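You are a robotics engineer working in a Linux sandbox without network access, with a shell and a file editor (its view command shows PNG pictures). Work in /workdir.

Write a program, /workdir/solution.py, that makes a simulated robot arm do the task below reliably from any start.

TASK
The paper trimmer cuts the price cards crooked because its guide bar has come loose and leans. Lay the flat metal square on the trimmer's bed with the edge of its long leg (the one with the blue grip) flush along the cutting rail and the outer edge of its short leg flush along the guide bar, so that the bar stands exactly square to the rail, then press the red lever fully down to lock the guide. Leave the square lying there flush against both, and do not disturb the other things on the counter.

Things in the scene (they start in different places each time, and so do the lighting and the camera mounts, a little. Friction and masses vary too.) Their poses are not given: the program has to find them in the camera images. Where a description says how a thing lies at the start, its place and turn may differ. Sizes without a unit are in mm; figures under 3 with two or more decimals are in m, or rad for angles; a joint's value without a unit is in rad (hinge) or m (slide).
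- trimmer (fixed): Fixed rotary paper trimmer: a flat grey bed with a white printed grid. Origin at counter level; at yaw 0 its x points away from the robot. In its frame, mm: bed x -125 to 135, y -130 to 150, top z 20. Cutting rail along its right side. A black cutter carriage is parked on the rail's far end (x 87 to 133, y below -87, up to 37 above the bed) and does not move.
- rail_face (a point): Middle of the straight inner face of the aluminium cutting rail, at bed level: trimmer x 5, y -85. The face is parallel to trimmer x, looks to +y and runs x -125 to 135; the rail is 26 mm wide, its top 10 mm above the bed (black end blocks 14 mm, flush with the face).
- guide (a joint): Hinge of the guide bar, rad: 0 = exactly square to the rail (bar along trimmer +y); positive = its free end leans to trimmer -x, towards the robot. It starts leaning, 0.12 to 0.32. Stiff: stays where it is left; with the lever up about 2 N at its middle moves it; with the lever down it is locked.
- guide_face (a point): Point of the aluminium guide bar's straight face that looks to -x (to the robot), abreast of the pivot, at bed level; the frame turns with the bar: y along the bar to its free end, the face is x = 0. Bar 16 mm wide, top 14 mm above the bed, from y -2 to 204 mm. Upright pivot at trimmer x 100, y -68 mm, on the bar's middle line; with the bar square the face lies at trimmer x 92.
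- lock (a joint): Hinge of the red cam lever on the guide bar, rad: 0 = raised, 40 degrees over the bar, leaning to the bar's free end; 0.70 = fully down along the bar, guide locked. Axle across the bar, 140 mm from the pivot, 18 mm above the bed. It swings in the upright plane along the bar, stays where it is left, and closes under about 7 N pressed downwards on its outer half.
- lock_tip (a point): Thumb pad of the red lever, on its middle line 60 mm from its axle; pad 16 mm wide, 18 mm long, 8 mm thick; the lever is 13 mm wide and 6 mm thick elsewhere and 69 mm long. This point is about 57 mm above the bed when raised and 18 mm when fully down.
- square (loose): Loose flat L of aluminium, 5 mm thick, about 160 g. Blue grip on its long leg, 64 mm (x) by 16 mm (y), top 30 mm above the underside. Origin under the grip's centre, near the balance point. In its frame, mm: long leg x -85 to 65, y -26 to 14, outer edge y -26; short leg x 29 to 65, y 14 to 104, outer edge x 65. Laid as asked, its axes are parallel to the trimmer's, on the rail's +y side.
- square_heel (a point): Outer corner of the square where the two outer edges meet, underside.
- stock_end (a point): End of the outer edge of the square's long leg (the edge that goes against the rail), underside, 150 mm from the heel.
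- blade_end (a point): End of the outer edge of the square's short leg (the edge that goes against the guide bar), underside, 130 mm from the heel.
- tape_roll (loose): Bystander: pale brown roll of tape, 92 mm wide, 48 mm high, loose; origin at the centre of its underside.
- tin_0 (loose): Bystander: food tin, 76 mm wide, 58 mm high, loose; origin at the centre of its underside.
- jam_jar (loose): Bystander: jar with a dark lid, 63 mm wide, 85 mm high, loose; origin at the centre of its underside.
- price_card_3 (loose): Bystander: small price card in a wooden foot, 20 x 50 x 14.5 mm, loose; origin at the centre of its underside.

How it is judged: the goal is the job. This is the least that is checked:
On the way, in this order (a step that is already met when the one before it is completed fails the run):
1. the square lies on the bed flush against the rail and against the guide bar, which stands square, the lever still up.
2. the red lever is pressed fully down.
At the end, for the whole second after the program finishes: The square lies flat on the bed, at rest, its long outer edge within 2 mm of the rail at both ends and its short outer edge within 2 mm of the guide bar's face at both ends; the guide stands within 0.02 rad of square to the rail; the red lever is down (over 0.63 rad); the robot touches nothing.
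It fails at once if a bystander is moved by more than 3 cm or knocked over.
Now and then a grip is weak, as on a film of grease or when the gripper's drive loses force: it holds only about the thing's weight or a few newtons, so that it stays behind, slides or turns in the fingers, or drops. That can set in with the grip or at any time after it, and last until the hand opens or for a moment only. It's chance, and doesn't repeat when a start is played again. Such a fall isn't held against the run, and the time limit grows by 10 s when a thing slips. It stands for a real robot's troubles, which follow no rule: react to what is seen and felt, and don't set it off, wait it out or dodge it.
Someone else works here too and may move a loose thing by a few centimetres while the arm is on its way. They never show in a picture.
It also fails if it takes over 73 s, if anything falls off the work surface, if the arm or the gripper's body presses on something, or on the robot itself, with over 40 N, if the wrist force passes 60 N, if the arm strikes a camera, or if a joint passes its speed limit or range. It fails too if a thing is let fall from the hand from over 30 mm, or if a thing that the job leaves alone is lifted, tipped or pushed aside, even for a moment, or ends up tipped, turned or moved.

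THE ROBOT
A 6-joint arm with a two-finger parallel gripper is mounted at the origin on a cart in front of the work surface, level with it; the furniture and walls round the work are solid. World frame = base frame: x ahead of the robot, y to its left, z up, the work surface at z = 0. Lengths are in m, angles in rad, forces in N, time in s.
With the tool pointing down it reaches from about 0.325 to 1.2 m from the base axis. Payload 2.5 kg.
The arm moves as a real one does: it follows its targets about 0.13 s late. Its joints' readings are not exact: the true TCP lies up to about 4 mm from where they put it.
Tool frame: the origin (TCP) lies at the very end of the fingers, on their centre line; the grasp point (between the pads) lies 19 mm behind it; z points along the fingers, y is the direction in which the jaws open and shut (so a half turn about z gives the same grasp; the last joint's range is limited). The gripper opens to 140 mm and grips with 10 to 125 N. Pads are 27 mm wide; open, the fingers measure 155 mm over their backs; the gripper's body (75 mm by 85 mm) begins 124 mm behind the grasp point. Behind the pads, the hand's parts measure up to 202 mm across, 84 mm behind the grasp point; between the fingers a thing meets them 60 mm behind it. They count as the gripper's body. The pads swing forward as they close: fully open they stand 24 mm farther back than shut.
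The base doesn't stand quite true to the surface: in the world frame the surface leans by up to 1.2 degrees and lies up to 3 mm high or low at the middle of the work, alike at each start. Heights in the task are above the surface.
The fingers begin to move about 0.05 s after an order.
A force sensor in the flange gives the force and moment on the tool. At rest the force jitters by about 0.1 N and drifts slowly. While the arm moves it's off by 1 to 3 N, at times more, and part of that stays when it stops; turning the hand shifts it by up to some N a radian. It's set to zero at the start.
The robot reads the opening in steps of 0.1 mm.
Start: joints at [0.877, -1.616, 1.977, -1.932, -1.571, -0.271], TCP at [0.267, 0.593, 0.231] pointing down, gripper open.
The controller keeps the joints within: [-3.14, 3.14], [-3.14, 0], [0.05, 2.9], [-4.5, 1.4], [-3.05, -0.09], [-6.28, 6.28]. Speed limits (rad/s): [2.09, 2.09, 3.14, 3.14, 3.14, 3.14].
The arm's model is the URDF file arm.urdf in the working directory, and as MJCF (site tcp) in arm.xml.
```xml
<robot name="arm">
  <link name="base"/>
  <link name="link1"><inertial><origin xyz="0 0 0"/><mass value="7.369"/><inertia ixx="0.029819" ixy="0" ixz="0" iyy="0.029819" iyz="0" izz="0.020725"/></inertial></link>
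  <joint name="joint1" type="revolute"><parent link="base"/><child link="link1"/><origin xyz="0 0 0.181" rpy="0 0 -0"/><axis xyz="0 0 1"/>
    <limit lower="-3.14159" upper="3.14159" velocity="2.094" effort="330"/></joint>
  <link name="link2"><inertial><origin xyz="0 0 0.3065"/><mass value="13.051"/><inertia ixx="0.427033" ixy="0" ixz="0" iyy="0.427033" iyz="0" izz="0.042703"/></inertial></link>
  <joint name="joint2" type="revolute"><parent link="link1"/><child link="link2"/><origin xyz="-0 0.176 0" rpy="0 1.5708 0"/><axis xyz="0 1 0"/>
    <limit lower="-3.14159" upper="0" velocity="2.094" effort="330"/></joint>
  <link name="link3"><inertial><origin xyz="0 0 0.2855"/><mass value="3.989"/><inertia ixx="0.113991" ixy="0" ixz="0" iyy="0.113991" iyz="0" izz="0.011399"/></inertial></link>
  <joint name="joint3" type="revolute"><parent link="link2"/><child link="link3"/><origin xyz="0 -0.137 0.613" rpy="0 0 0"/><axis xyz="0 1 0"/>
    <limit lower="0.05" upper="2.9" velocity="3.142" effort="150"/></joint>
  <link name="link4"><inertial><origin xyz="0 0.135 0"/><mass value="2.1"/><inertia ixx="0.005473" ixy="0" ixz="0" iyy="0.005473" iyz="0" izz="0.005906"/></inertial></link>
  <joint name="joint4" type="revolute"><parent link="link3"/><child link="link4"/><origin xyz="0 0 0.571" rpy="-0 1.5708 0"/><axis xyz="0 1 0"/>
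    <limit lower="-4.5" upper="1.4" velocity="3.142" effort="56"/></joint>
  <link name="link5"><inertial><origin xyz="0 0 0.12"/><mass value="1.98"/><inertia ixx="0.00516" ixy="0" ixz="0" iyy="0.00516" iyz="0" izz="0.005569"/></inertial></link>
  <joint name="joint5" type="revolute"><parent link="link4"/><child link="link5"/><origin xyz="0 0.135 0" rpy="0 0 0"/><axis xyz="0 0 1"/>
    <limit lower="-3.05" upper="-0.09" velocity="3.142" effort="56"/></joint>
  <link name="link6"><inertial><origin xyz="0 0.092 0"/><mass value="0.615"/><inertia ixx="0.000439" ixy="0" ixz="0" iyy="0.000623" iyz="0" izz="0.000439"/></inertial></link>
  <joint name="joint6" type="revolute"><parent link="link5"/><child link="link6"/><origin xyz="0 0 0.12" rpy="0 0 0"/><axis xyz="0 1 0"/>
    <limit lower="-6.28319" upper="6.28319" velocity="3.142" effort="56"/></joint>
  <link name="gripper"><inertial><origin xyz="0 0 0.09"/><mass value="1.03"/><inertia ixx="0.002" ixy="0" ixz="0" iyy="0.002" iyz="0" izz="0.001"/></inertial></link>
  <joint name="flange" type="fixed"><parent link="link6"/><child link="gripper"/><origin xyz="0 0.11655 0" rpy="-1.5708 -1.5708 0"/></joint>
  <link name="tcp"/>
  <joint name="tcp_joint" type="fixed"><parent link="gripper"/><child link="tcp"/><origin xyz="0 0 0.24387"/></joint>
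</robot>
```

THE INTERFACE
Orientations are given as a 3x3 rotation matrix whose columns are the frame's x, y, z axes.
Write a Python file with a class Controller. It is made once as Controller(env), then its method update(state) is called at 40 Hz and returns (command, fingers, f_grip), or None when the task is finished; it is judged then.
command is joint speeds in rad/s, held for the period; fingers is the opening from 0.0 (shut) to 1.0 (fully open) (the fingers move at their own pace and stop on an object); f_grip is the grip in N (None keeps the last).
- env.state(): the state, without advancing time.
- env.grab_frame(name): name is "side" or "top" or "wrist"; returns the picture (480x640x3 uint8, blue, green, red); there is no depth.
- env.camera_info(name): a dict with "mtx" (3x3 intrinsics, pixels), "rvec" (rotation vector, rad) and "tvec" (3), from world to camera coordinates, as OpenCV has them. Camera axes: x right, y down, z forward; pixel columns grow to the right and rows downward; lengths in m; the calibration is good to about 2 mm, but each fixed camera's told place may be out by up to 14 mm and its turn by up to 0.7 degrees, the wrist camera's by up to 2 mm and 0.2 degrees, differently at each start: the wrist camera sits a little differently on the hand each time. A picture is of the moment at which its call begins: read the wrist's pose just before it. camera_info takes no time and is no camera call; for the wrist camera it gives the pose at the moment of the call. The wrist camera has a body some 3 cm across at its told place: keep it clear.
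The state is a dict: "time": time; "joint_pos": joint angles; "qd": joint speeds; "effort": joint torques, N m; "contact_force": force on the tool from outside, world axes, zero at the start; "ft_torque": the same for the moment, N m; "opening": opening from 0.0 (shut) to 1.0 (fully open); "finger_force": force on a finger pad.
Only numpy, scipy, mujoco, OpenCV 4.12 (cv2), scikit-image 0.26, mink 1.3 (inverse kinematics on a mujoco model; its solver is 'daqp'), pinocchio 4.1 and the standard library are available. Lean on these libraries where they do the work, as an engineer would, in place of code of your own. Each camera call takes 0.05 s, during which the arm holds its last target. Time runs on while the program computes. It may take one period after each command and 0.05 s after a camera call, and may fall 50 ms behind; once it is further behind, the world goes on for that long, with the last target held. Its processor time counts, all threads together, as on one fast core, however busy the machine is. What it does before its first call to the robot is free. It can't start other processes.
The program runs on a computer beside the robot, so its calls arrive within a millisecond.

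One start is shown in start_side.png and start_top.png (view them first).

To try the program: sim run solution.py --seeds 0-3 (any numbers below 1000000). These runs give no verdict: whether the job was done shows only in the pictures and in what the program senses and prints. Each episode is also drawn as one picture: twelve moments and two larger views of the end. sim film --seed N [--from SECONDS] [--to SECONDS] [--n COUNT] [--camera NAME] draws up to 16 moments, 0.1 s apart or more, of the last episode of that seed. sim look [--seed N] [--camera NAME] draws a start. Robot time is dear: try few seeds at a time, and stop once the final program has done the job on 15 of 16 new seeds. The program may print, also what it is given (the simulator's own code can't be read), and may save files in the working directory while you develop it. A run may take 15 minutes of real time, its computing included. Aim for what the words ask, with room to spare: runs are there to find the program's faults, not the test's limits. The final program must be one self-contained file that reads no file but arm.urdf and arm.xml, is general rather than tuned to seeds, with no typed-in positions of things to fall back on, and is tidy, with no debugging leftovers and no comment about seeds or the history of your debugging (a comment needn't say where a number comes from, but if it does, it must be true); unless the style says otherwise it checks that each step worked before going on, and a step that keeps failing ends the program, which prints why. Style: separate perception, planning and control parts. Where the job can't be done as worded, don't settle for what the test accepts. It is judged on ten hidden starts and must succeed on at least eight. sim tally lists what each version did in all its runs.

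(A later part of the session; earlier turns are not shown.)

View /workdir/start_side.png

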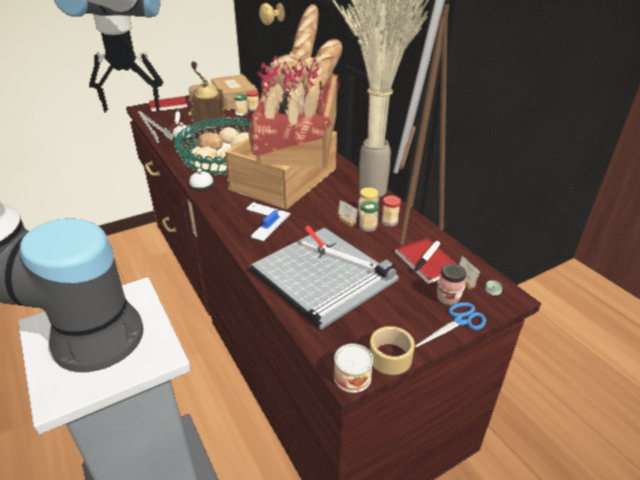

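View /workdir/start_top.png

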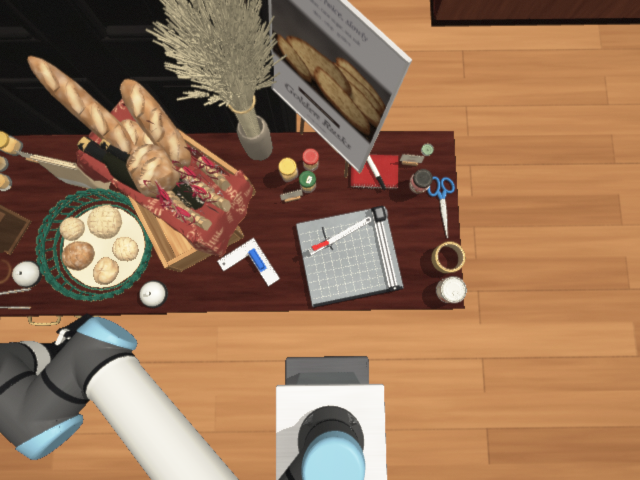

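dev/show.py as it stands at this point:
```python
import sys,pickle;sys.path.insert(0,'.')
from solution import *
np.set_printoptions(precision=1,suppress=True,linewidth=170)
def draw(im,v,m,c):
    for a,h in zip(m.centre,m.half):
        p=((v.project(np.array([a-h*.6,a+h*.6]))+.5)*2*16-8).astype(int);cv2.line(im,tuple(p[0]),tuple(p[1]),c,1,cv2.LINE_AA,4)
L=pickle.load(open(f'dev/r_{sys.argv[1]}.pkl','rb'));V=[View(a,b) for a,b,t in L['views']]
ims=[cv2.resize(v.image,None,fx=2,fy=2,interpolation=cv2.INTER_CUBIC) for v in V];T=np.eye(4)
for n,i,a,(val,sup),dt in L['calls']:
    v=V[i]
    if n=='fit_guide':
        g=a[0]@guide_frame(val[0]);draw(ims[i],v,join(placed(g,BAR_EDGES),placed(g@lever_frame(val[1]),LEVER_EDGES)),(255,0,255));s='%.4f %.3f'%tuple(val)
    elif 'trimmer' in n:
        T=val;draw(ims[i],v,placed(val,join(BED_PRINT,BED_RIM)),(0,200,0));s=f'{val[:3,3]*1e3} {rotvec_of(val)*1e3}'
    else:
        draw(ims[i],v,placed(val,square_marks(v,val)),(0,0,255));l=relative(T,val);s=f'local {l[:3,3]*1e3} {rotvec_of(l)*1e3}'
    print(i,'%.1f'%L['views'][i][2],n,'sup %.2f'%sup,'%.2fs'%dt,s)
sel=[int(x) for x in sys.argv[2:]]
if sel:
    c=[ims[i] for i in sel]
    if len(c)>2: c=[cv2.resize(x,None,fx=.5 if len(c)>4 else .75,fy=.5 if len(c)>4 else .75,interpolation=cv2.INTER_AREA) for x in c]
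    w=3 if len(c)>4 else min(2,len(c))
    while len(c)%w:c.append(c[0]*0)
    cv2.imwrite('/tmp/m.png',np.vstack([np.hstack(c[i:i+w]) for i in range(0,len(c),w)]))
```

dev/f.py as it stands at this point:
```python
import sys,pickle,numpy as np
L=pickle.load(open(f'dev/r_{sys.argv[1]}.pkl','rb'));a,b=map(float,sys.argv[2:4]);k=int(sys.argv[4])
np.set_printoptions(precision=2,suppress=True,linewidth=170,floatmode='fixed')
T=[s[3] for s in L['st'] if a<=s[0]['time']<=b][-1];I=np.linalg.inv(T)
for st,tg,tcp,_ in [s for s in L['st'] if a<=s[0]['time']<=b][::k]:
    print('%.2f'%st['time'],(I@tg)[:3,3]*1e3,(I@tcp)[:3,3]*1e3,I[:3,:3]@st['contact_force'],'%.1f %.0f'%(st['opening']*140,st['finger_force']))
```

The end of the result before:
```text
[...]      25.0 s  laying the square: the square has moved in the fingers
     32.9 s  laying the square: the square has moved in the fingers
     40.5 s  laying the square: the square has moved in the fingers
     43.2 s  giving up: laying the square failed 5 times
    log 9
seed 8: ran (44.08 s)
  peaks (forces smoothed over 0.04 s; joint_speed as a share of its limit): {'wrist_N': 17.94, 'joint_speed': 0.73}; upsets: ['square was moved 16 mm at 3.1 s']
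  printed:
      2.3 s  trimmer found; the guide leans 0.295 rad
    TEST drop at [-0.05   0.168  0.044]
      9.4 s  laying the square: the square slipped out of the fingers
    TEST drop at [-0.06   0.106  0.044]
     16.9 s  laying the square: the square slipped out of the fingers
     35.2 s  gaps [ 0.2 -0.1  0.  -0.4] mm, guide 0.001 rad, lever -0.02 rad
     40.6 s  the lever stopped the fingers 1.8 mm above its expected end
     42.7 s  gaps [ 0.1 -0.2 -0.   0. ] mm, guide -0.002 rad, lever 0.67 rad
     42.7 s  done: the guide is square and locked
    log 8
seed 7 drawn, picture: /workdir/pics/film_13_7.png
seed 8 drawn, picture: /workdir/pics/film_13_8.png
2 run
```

```bash
cd /workdir; python3 dev/show.py 9; python3 dev/f.py 9 21 25.5 3; echo; python3 dev/show.py 7;python3 dev/f.py 7 32 34.5 3; python3 dev/show.py 6 | head -20;  python3 dev/show.py 9 6 8 10 12 14 15 16 17 20 >/dev/null
```

View /tmp/m.png

```text
0 0.0 spot_trimmer sup 0.90 0.02s [ 468. -104.    0.] [   0.     0.  -104.7]
0 0.0 spot_square sup 0.81 0.04s local [-19.1 248.4   0. ] [  0.    0.  942.5]
1 2.4 survey_trimmer sup 0.91 0.04s [ 463.8 -103.3   -0.8] [ -11.8  -11.4 -124.5]
1 2.4 fit_guide sup 1.00 0.01s 0.1819 -0.024
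2 3.8 find_square sup 1.00 0.02s local [-18.5 251.3   2.6] [  0.   -0.  948.7]
3 5.0 fit_square sup 1.00 0.02s local [-18.9 251.3   2.3] [  0.   -0.  949.4]
4 6.4 fit_square sup 0.99 0.02s local [-19.2 251.3   2.5] [  0.   -0.  949.2]
5 8.4 fit_square sup 1.00 0.02s local [-18.2 250.7  43.8] [  0.    0.2 951.9]
6 11.8 find_square sup 0.98 0.04s local [-33.7 143.8  20.7] [-178.2    4.1  158.7]
7 13.1 fit_square sup 0.95 0.02s local [-34.7 143.   22.1] [-178.2    4.2  159.5]
8 14.4 fit_square sup 0.98 0.02s local [-34.9 143.   22. ] [-178.2    4.2  159.1]
9 16.2 fit_square sup 1.00 0.02s local [-35.  142.9  46.7] [-178.1    4.4  159.6]
10 19.3 find_square sup 0.94 0.02s local [-28.2  76.3  20.1] [  0.   -0.  130.4]
11 20.7 fit_square sup 0.95 0.02s local [-28.2  76.6  20.7] [  0.   -0.  130.7]
12 22.1 fit_square sup 0.94 0.02s local [-28.4  76.7  20.3] [  0.   -0.  130.3]
13 23.8 fit_square sup 1.00 0.02s local [-28.6  77.   43.8] [  0.1   0.3 130. ]
14 25.0 fit_square sup 0.97 0.05s local [-19.2 -52.3  41.4] [ 4.9 53.4  1.9]
15 28.8 find_square sup 0.94 0.02s local [-17.6 -52.9  18.8] [ 0. -0.  3.]
16 30.0 fit_square sup 0.96 0.02s local [-18.5 -52.7  18.8] [ 0.  -0.   2.1]
17 31.4 fit_square sup 0.95 0.02s local [-18.6 -52.5  19.3] [ 0.  -0.   1.6]
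18 32.9 fit_square sup 0.82 0.06s local [-17.  -53.   17.8] [  -5.2 -178.4    4. ]
19 35.6 find_square sup 1.00 0.02s local [-16.9 -53.6  16.9] [ 17.1 -40.7   7.3]
20 36.8 fit_square sup 0.98 0.04s local [-18.2 -53.3  18. ] [28.1 19.5  3.7]
21 38.1 fit_square sup 0.99 0.02s local [-18.4 -53.2  18.7] [28.  19.5  3.2]
22 39.9 fit_square sup 0.96 0.01s local [-18.3 -54.1  44. ] [28.2 19.8  3.5]
23 40.5 fit_square sup 0.96 0.03s local [-19.6 -51.6  38.6] [0.1 0.  1. ]
21.00 [-26.55  77.65  57.75] [-26.76  77.57  60.36] [-0.99 -2.02  1.39] 48.0 0
21.07 [-26.34  77.70  55.54] [-26.63  77.59  59.15] [-1.30 -3.01  0.85] 48.0 0
21.15 [-26.09  77.77  52.96] [-26.46  77.64  57.40] [-0.52 -3.92  1.22] 48.0 0
21.23 [-25.81  77.84  50.14] [-26.25  77.69  55.19] [-0.43 -2.98  1.10] 48.0 0
21.30 [-25.53  77.91  47.22] [-26.01  77.75  52.64] [-0.88 -2.50  0.60] 48.0 0
21.38 [-25.25  77.99  44.35] [-25.75  77.82  49.86] [-0.45 -2.25  0.46] 48.0 0
21.45 [-24.99  78.05  41.67] [-25.48  77.90  47.00] [-0.46 -2.13  1.35] 48.0 0
21.52 [-24.76  78.11  39.32] [-25.22  77.98  44.19] [-0.35 -2.88  0.15] 48.0 0
21.60 [-24.57  78.16  37.42] [-24.99  78.05  41.59] [-0.95 -2.48  0.35] 48.0 0
21.68 [-24.44  78.19  36.05] [-24.78  78.12  39.32] [-0.26 -2.51  0.37] 48.0 0
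21.75 [-24.37  78.21  35.30] [-24.62  78.17  37.50] [-0.29 -2.69  0.34] 48.0 0
21.82 [-24.35  78.22  35.15] [-24.51  78.21  36.21] [ 0.20 -2.70  0.90] 48.0 0
21.90 [-24.35  78.22  35.15] [-24.45  78.23  35.51] [-0.04 -2.85  0.90] 48.0 0
21.98 [-24.35  78.22  35.15] [-24.40  78.24  35.25] [-0.04 -2.56  0.45] 48.0 0
22.05 [-24.35  78.22  35.15] [-24.38  78.23  35.18] [ 0.17 -2.72  0.63] 48.0 0
22.18 [-24.35  78.22  35.15] [-24.36  78.22  35.17] [-0.09 -2.38  0.04] 48.0 0
22.25 [-24.35  78.22  35.15] [-24.35  78.22  35.16] [ 0.26 -2.62  0.29] 43.8 0
22.32 [-24.35  78.22  35.15] [-24.36  78.22  35.15] [ 0.06 -2.84  0.15] 39.3 0
22.40 [-24.35  78.22  35.15] [-24.36  78.22  35.15] [ 0.13 -2.58  0.16] 34.7 0
22.48 [-24.35  78.22  35.15] [-24.35  78.22  35.15] [-0.22 -2.57  0.40] 30.3 0
22.55 [-24.35  78.22  35.15] [-24.35  78.22  35.15] [ 0.14 -2.56  0.61] 25.9 0
22.62 [-24.35  78.22  35.15] [-24.36  78.22  35.15] [-0.19 -2.51  0.47] 21.3 0
22.70 [-24.35  78.22  35.15] [-24.36  78.22  35.15] [ 0.43 -2.63  0.18] 16.8 0
22.77 [-24.35  78.22  35.15] [-24.20  78.17  35.29] [ 0.00 -2.72  3.68] 13.8 43
22.85 [-24.35  78.22  35.15] [-24.12  78.14  35.37] [-0.47 -2.63  3.52] 13.8 44
22.93 [-24.35  78.22  35.15] [-24.12  78.14  35.37] [-0.19 -2.53  3.39] 13.8 44
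23.00 [-24.35  78.22  35.15] [-24.11  78.14  35.37] [-0.76 -3.18  3.55] 13.8 44
23.07 [-24.35  78.22  35.38] [-24.12  78.14  35.37] [-0.44 -2.53  3.73] 13.8 44
23.15 [-24.35  78.22  38.62] [-24.17  78.16  35.42] [ 0.29 -2.46 -1.26] 13.6 44
23.23 [-24.35  78.22  44.69] [-24.55  78.28  36.41] [-0.03 -2.12 -2.36] 13.6 44
23.30 [-24.35  78.22  51.53] [-24.70  78.34  39.93] [-0.76 -3.03 -2.67] 13.6 44
23.38 [-24.35  78.22  56.85] [-24.62  78.31  45.51] [-1.87 -2.09 -1.35] 13.6 44
23.45 [-24.35  78.22  58.85] [-24.45  78.25  51.48] [-1.18 -2.45 -1.65] 13.6 44
23.52 [-24.35  78.22  58.85] [-24.30  78.20  55.89] [-0.57 -2.73 -1.70] 13.6 44
23.60 [-24.35  78.22  58.85] [-24.29  78.19  57.87] [-0.26 -2.46 -1.92] 13.6 44
23.68 [-24.35  78.22  58.85] [-24.39  78.23  58.49] [ 0.08 -2.36 -1.86] 13.6 44
23.75 [-24.35  78.22  58.85] [-24.43  78.24  58.67] [ 0.39 -2.43 -1.77] 13.6 44
23.82 [-24.35  78.22  58.85] [-24.50  78.28  58.64] [ 0.18 -2.35 -1.97] 13.6 44
23.95 [-24.14  75.59  58.85] [-24.50  78.22  58.69] [ 0.05 -2.32 -2.39] 13.6 44
24.02 [-23.52  67.94  58.86] [-24.45  77.29  58.68] [-1.61 -2.22 -1.89] 13.6 44
24.10 [-22.55  55.86  58.88] [-24.17  73.33  58.64] [-0.45 -1.50 -0.90] 15.2 14
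24.18 [-21.30  40.36  58.90] [-23.47  65.24  58.64] [ 0.14 -1.66  0.09] 13.1 51
24.25 [-19.87  22.67  58.92] [-22.39  53.20  58.67] [-1.07 -1.79 -1.15] 13.1 51
24.32 [-18.38   4.23  58.95] [-21.05  38.01  58.72] [-0.76 -1.84 -0.94] 13.1 51
24.40 [-16.95 -13.46  58.97] [-19.57  20.86  58.77] [-0.29 -2.82 -1.27] 13.1 51
24.48 [-15.70 -28.96  59.00] [-18.06   3.10  58.84] [-0.84 -4.18 -0.73] 13.1 51
24.55 [-14.72 -41.04  59.01] [-16.70 -13.80  58.88] [-1.16 -2.78 -0.89] 13.1 51
24.62 [-14.11 -48.69  59.02] [-15.56 -28.51  58.93] [-1.51 -4.19 -0.26] 13.1 51
24.70 [-13.89 -51.32  59.03] [-14.72 -39.81  58.95] [-0.88 -4.86 -0.65] 13.1 51
24.77 [-13.89 -51.32  59.03] [-14.24 -46.81  58.96] [-0.55 -3.23 -0.53] 13.1 51
24.85 [-13.89 -51.32  59.03] [-14.07 -49.81  58.93] [-0.40 -3.07 -0.88] 13.1 51
24.93 [-13.89 -51.32  59.03] [-14.04 -50.80  58.89] [ 0.57 -3.14 -0.79] 13.1 51
25.00 [-13.89 -51.32  59.03] [-14.02 -51.11  58.93] [ 0.40 -2.75 -0.48] 13.1 51
25.12 [-13.89 -51.32  59.03] [-14.03 -51.21  58.88] [-0.12 -3.20 -0.57] 13.1 51
25.20 [-13.89 -51.32  58.65] [-14.03 -51.22  58.88] [ 0.49 -2.90 -0.31] 13.1 51
25.27 [-13.89 -51.32  57.53] [-14.01 -51.23  58.77] [-0.05 -2.81 -0.46] 13.1 51
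25.35 [-13.89 -51.32  56.40] [-13.99 -51.24  58.17] [ 0.22 -2.62  0.17] 13.1 51
25.43 [-13.89 -51.32  55.28] [-14.00 -51.24  57.23] [-0.05 -2.85  0.12] 13.1 51
25.50 [-13.89 -51.32  54.15] [-14.01 -51.23  56.15] [-0.63 -3.04  0.11] 13.1 51

0 0.0 spot_trimmer sup 0.93 0.02s [ 540. -116.    0.] [  0.    0.  -52.4]
0 0.0 spot_square sup 0.82 0.04s local [-24.2 270.1   0. ] [  0.    0.  750.5]
1 2.4 survey_trimmer sup 0.91 0.03s [ 543.2 -113.9    1.1] [ -9.4 -13.  -50.2]
1 2.4 fit_guide sup 0.97 0.01s 0.3194 -0.029
2 3.9 find_square sup 1.00 0.02s local [-23.2 273.    2.3] [  0.    0.  763.3]
3 5.0 fit_square sup 1.00 0.02s local [-23.3 272.6   1.9] [  0.   -0.  764.2]
4 6.4 fit_square sup 1.00 0.02s local [-23.6 272.6   1.9] [  0.   -0.  763.4]
5 8.4 fit_square sup 1.00 0.02s local [-22.2 271.1  43.8] [  0.    0.1 764.6]
6 11.7 find_square sup 1.00 0.04s local [-63.3 151.9  19. ] [-164.9    6.   168.5]
7 13.1 fit_square sup 0.98 0.02s local [-64.4 151.3  20.3] [-164.9    5.9  168. ]
8 14.4 fit_square sup 1.00 0.02s local [-64.5 151.1  20.3] [-164.9    5.9  167.9]
9 16.1 fit_square sup 1.00 0.02s local [-64.6 151.1  44.9] [-164.9    6.   167.8]
10 19.1 find_square sup 1.00 0.02s local [-61.7 120.2  21. ] [  0.   -0.  183.3]
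11 20.4 fit_square sup 0.99 0.01s local [-61.6 120.3  20.9] [  0.   -0.  183.7]
12 21.8 fit_square sup 0.94 0.02s local [-61.9 120.3  20.9] [  0.   -0.  182.9]
13 23.6 fit_square sup 0.99 0.02s local [-62.  120.5  43.5] [  0.    0.1 182.7]
14 26.7 find_square sup 1.00 0.02s local [-45.6  17.4  19.2] [ 0.  -0.  74.7]
15 28.0 fit_square sup 0.93 0.02s local [-45.8  17.3  19.9] [ 0.  0. 73.]
16 29.4 fit_square sup 0.95 0.02s local [-46.   17.3  19.6] [ 0.   0.  74.5]
17 31.1 fit_square sup 0.96 0.01s local [-46.   17.3  43.6] [ 0.   0.1 72.3]
18 32.0 fit_square sup 0.96 0.02s local [-36.1 -51.9  44.1] [ 0.1  0.1 -0.3]
18 32.0 refit_trimmer sup 0.90 0.01s [ 541.8 -113.7    1. ] [ -9.3 -13.  -50.7]
19 34.2 fit_square sup 1.00 0.01s local [-20.9 -52.2  20.8] [19.4 44.7  3.1]
20 36.6 find_square sup 0.99 0.02s local [-19.9 -52.5  19.3] [ 0.  -0.   2.2]
21 37.8 fit_square sup 0.97 0.02s local [-20.7 -52.6  18.8] [ 0.  -0.   1.3]
22 39.2 fit_square sup 0.98 0.02s local [-20.7 -52.5  19.5] [ 0.  -0.   0.9]
23 40.6 fit_square sup 0.99 0.02s local [-20.7 -52.6  23.5] [0.1 0.1 1.1]
24 42.2 fit_square sup 0.99 0.02s local [-21.  -52.   20.1] [ 0.  0. -0.]
24 42.2 refit_trimmer sup 0.90 0.01s [ 541.6 -113.6    1. ] [ -9.3 -13.  -51.1]
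25 44.3 fit_square sup 0.92 0.01s local [ 23.8 -57.5  20.1] [0.2 0.5 3.6]
25 44.3 refit_trimmer sup 0.81 0.01s [ 541.7 -114.     1. ] [ -9.3 -12.9 -49.3]
26 50.5 refit_trimmer sup 0.93 0.01s [ 542.6 -113.8    1. ] [ -9.3 -13.  -49.7]
26 50.5 fit_guide sup 0.95 0.01s 0.0019 -0.034
26 50.5 fit_square sup 1.00 0.01s local [ 27.  -59.1  18.6] [-0.1 -0.1 -2.2]
27 58.4 refit_trimmer sup 0.93 0.01s [ 542.6 -113.9    1. ] [ -9.4 -13.  -49.9]
27 58.4 fit_guide sup 0.98 0.01s -0.0049 0.668
27 58.4 fit_square sup 1.00 0.01s local [ 27.1 -59.   18.8] [ 0.  -0.1 -1.2]
32.00 [-30.37 -50.28  59.38] [-30.51 -49.93  59.26] [ 1.80 -2.98 -0.48] 13.6 44
32.12 [-30.31 -50.28  59.30] [-30.49 -50.12  59.25] [ 1.43 -2.92 -0.14] 13.6 44
32.20 [-29.52 -50.28  58.13] [-30.45 -50.18  59.23] [ 1.69 -3.04  0.30] 13.6 44
32.27 [-27.90 -50.28  55.72] [-30.10 -50.19  58.78] [ 1.73 -3.50 -0.02] 13.6 44
32.35 [-25.66 -50.27  52.40] [-29.12 -50.23  57.37] [ 1.47 -3.47  1.43] 13.6 44
32.42 [-23.12 -50.26  48.65] [-27.46 -50.24  54.99] [ 2.15 -3.40  0.80] 13.6 44
32.50 [-20.65 -50.25  44.98] [-25.32 -50.24  51.80] [ 2.04 -3.29  0.68] 13.6 44
32.58 [-18.58 -50.25  41.92] [-22.96 -50.22  48.24] [ 2.41 -3.37 -0.72] 13.6 44
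32.65 [-17.21 -50.24  39.89] [-20.71 -50.20  44.81] [ 2.38 -2.91 -0.30] 13.6 44
32.73 [-16.73 -50.24  39.18] [-18.87 -50.17  41.99] [ 2.87 -3.35 -0.39] 13.6 44
32.80 [-16.73 -50.24  39.18] [-17.70 -50.14  40.18] [ 3.27 -2.70 -0.39] 13.6 44
32.88 [-16.73 -50.24  39.18] [-17.17 -50.13  39.42] [ 3.00 -2.50 -0.00] 13.6 44
32.95 [-16.73 -50.24  39.18] [-16.96 -50.14  39.15] [ 2.67 -2.44  0.19] 13.6 44
33.02 [-16.73 -50.24  39.18] [-16.88 -50.14  39.08] [ 2.48 -2.83  0.05] 13.6 44
33.10 [-16.73 -50.24  39.18] [-16.86 -50.15  39.07] [ 2.62 -2.70 -0.35] 13.6 44
33.17 [-16.73 -50.24  39.18] [-16.85 -50.16  39.07] [ 2.58 -2.79 -0.57] 13.6 44
33.25 [-16.73 -50.24  38.78] [-16.85 -50.16  39.06] [ 2.20 -2.77 -0.20] 13.6 44
33.33 [-16.73 -50.24  38.18] [-16.83 -50.17  38.94] [ 2.51 -3.17 -0.12] 13.6 44
33.40 [-16.73 -50.24  37.58] [-16.83 -50.18  38.54] [ 2.50 -2.97  0.57] 13.6 44
33.48 [-16.73 -50.24  36.98] [-16.83 -50.17  38.00] [ 2.82 -3.23  0.39] 13.6 44
33.55 [-16.73 -50.24  36.38] [-16.84 -50.17  37.42] [ 2.67 -3.52  0.51] 13.6 44
33.62 [-16.73 -50.24  35.78] [-16.84 -50.17  36.82] [ 2.36 -3.85  0.35] 13.6 44
33.70 [-16.73 -50.24  35.18] [-16.84 -50.16  36.22] [ 1.86 -3.39  0.54] 13.6 44
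33.77 [-16.73 -50.24  34.58] [-16.84 -50.16  35.62] [ 2.38 -3.31  0.61] 13.6 44
33.85 [-16.73 -50.24  33.98] [-16.85 -50.16  35.02] [ 2.63 -3.93  1.29] 13.6 44
33.92 [-16.73 -50.24  33.38] [-16.85 -50.16  34.42] [ 0.27 -3.00  6.80] 13.6 44
34.00 [-16.73 -50.24  35.23] [-16.54 -50.35  34.19] [ 2.93 -3.71  2.77] 13.6 44
34.08 [-16.73 -50.24  35.23] [-16.76 -50.22  34.44] [ 2.60 -3.42  0.73] 13.6 44
34.15 [-16.73 -50.24  35.23] [-16.82 -50.18  34.85] [ 3.11 -3.58  0.68] 13.6 44
34.23 [-16.73 -50.24  35.23] [-16.82 -50.18  35.04] [ 3.43 -3.51  0.20] 13.6 44
34.35 [-16.73 -50.24  35.23] [-16.84 -50.17  35.11] [ 3.30 -3.15  0.44] 13.6 44
34.42 [-16.73 -50.24  34.85] [-16.84 -50.17  35.11] [ 3.28 -3.26  0.41] 13.6 44
34.50 [-16.73 -50.24  33.73] [-16.83 -50.18  35.02] [ 3.25 -3.92  0.62] 13.6 44
0 0.0 spot_trimmer sup 0.90 0.02s [528. -98.   0.] [  0.    0.  157.1]
0 0.0 spot_square sup 0.82 0.04s local [-12.2 293.5   0. ] [  0.    0.  401.4]
1 2.4 survey_trimmer sup 0.91 0.03s [ 533.9 -103.2   -1. ] [ -8.1 -12.3 208.2]
1 2.4 fit_guide sup 1.00 0.01s 0.2902 -0.011
2 4.0 find_square sup 1.00 0.03s local [  4.3 305.5   1.8] [  0.   -0.  384.3]
3 5.2 fit_square sup 1.00 0.02s local [  3.6 305.4   1.2] [  0.   -0.  384.4]
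4 6.5 fit_square sup 1.00 0.01s local [  3.4 305.5   1.4] [  0.   -0.  384.5]
5 8.6 fit_square sup 1.00 0.02s local [  4.1 303.5  43.9] [  0.1   0.2 382. ]
6 12.1 find_square sup 0.91 0.05s local [-56.3 155.6  18.8] [-173.    -1.5   78.9]
7 13.5 fit_square sup 1.00 0.02s local [-57.4 156.2  19.9] [-173.    -1.6   78.4]
8 14.8 fit_square sup 1.00 0.02s local [-57.5 156.2  19.8] [-173.    -1.5   78.7]
9 16.7 fit_square sup 1.00 0.01s local [-57.6 156.2  44.4] [-172.8   -1.5   76. ]
10 19.6 find_square sup 1.00 0.02s local [-71.  121.6  20.5] [ 0.  -0.  14.2]
11 20.9 fit_square sup 0.99 0.02s local [-71.8 122.4  20.2] [ 0.  -0.  13.1]
12 22.3 fit_square sup 1.00 0.02s local [-72.  122.6  20.6] [ 0.  -0.  13.8]
13 24.1 fit_square sup 0.90 0.01s local [-72.1 122.5  44. ] [ 0.1  0.2 10.7]
14 27.3 find_square sup 0.99 0.02s local [-47.3  16.3  18.8] [ 0.  -0.   5.4]
15 28.6 fit_square sup 0.93 0.02s local [-47.7  16.6  19. ] [ 0.  -0.   4.5]
16 30.0 fit_square sup 0.98 0.02s local [-47.8  16.9  19.8] [ 0.  -0.   4.8]
17 31.8 fit_square sup 0.99 0.02s local [-48.   16.8  43.5] [0.1 0.2 1.3]
```

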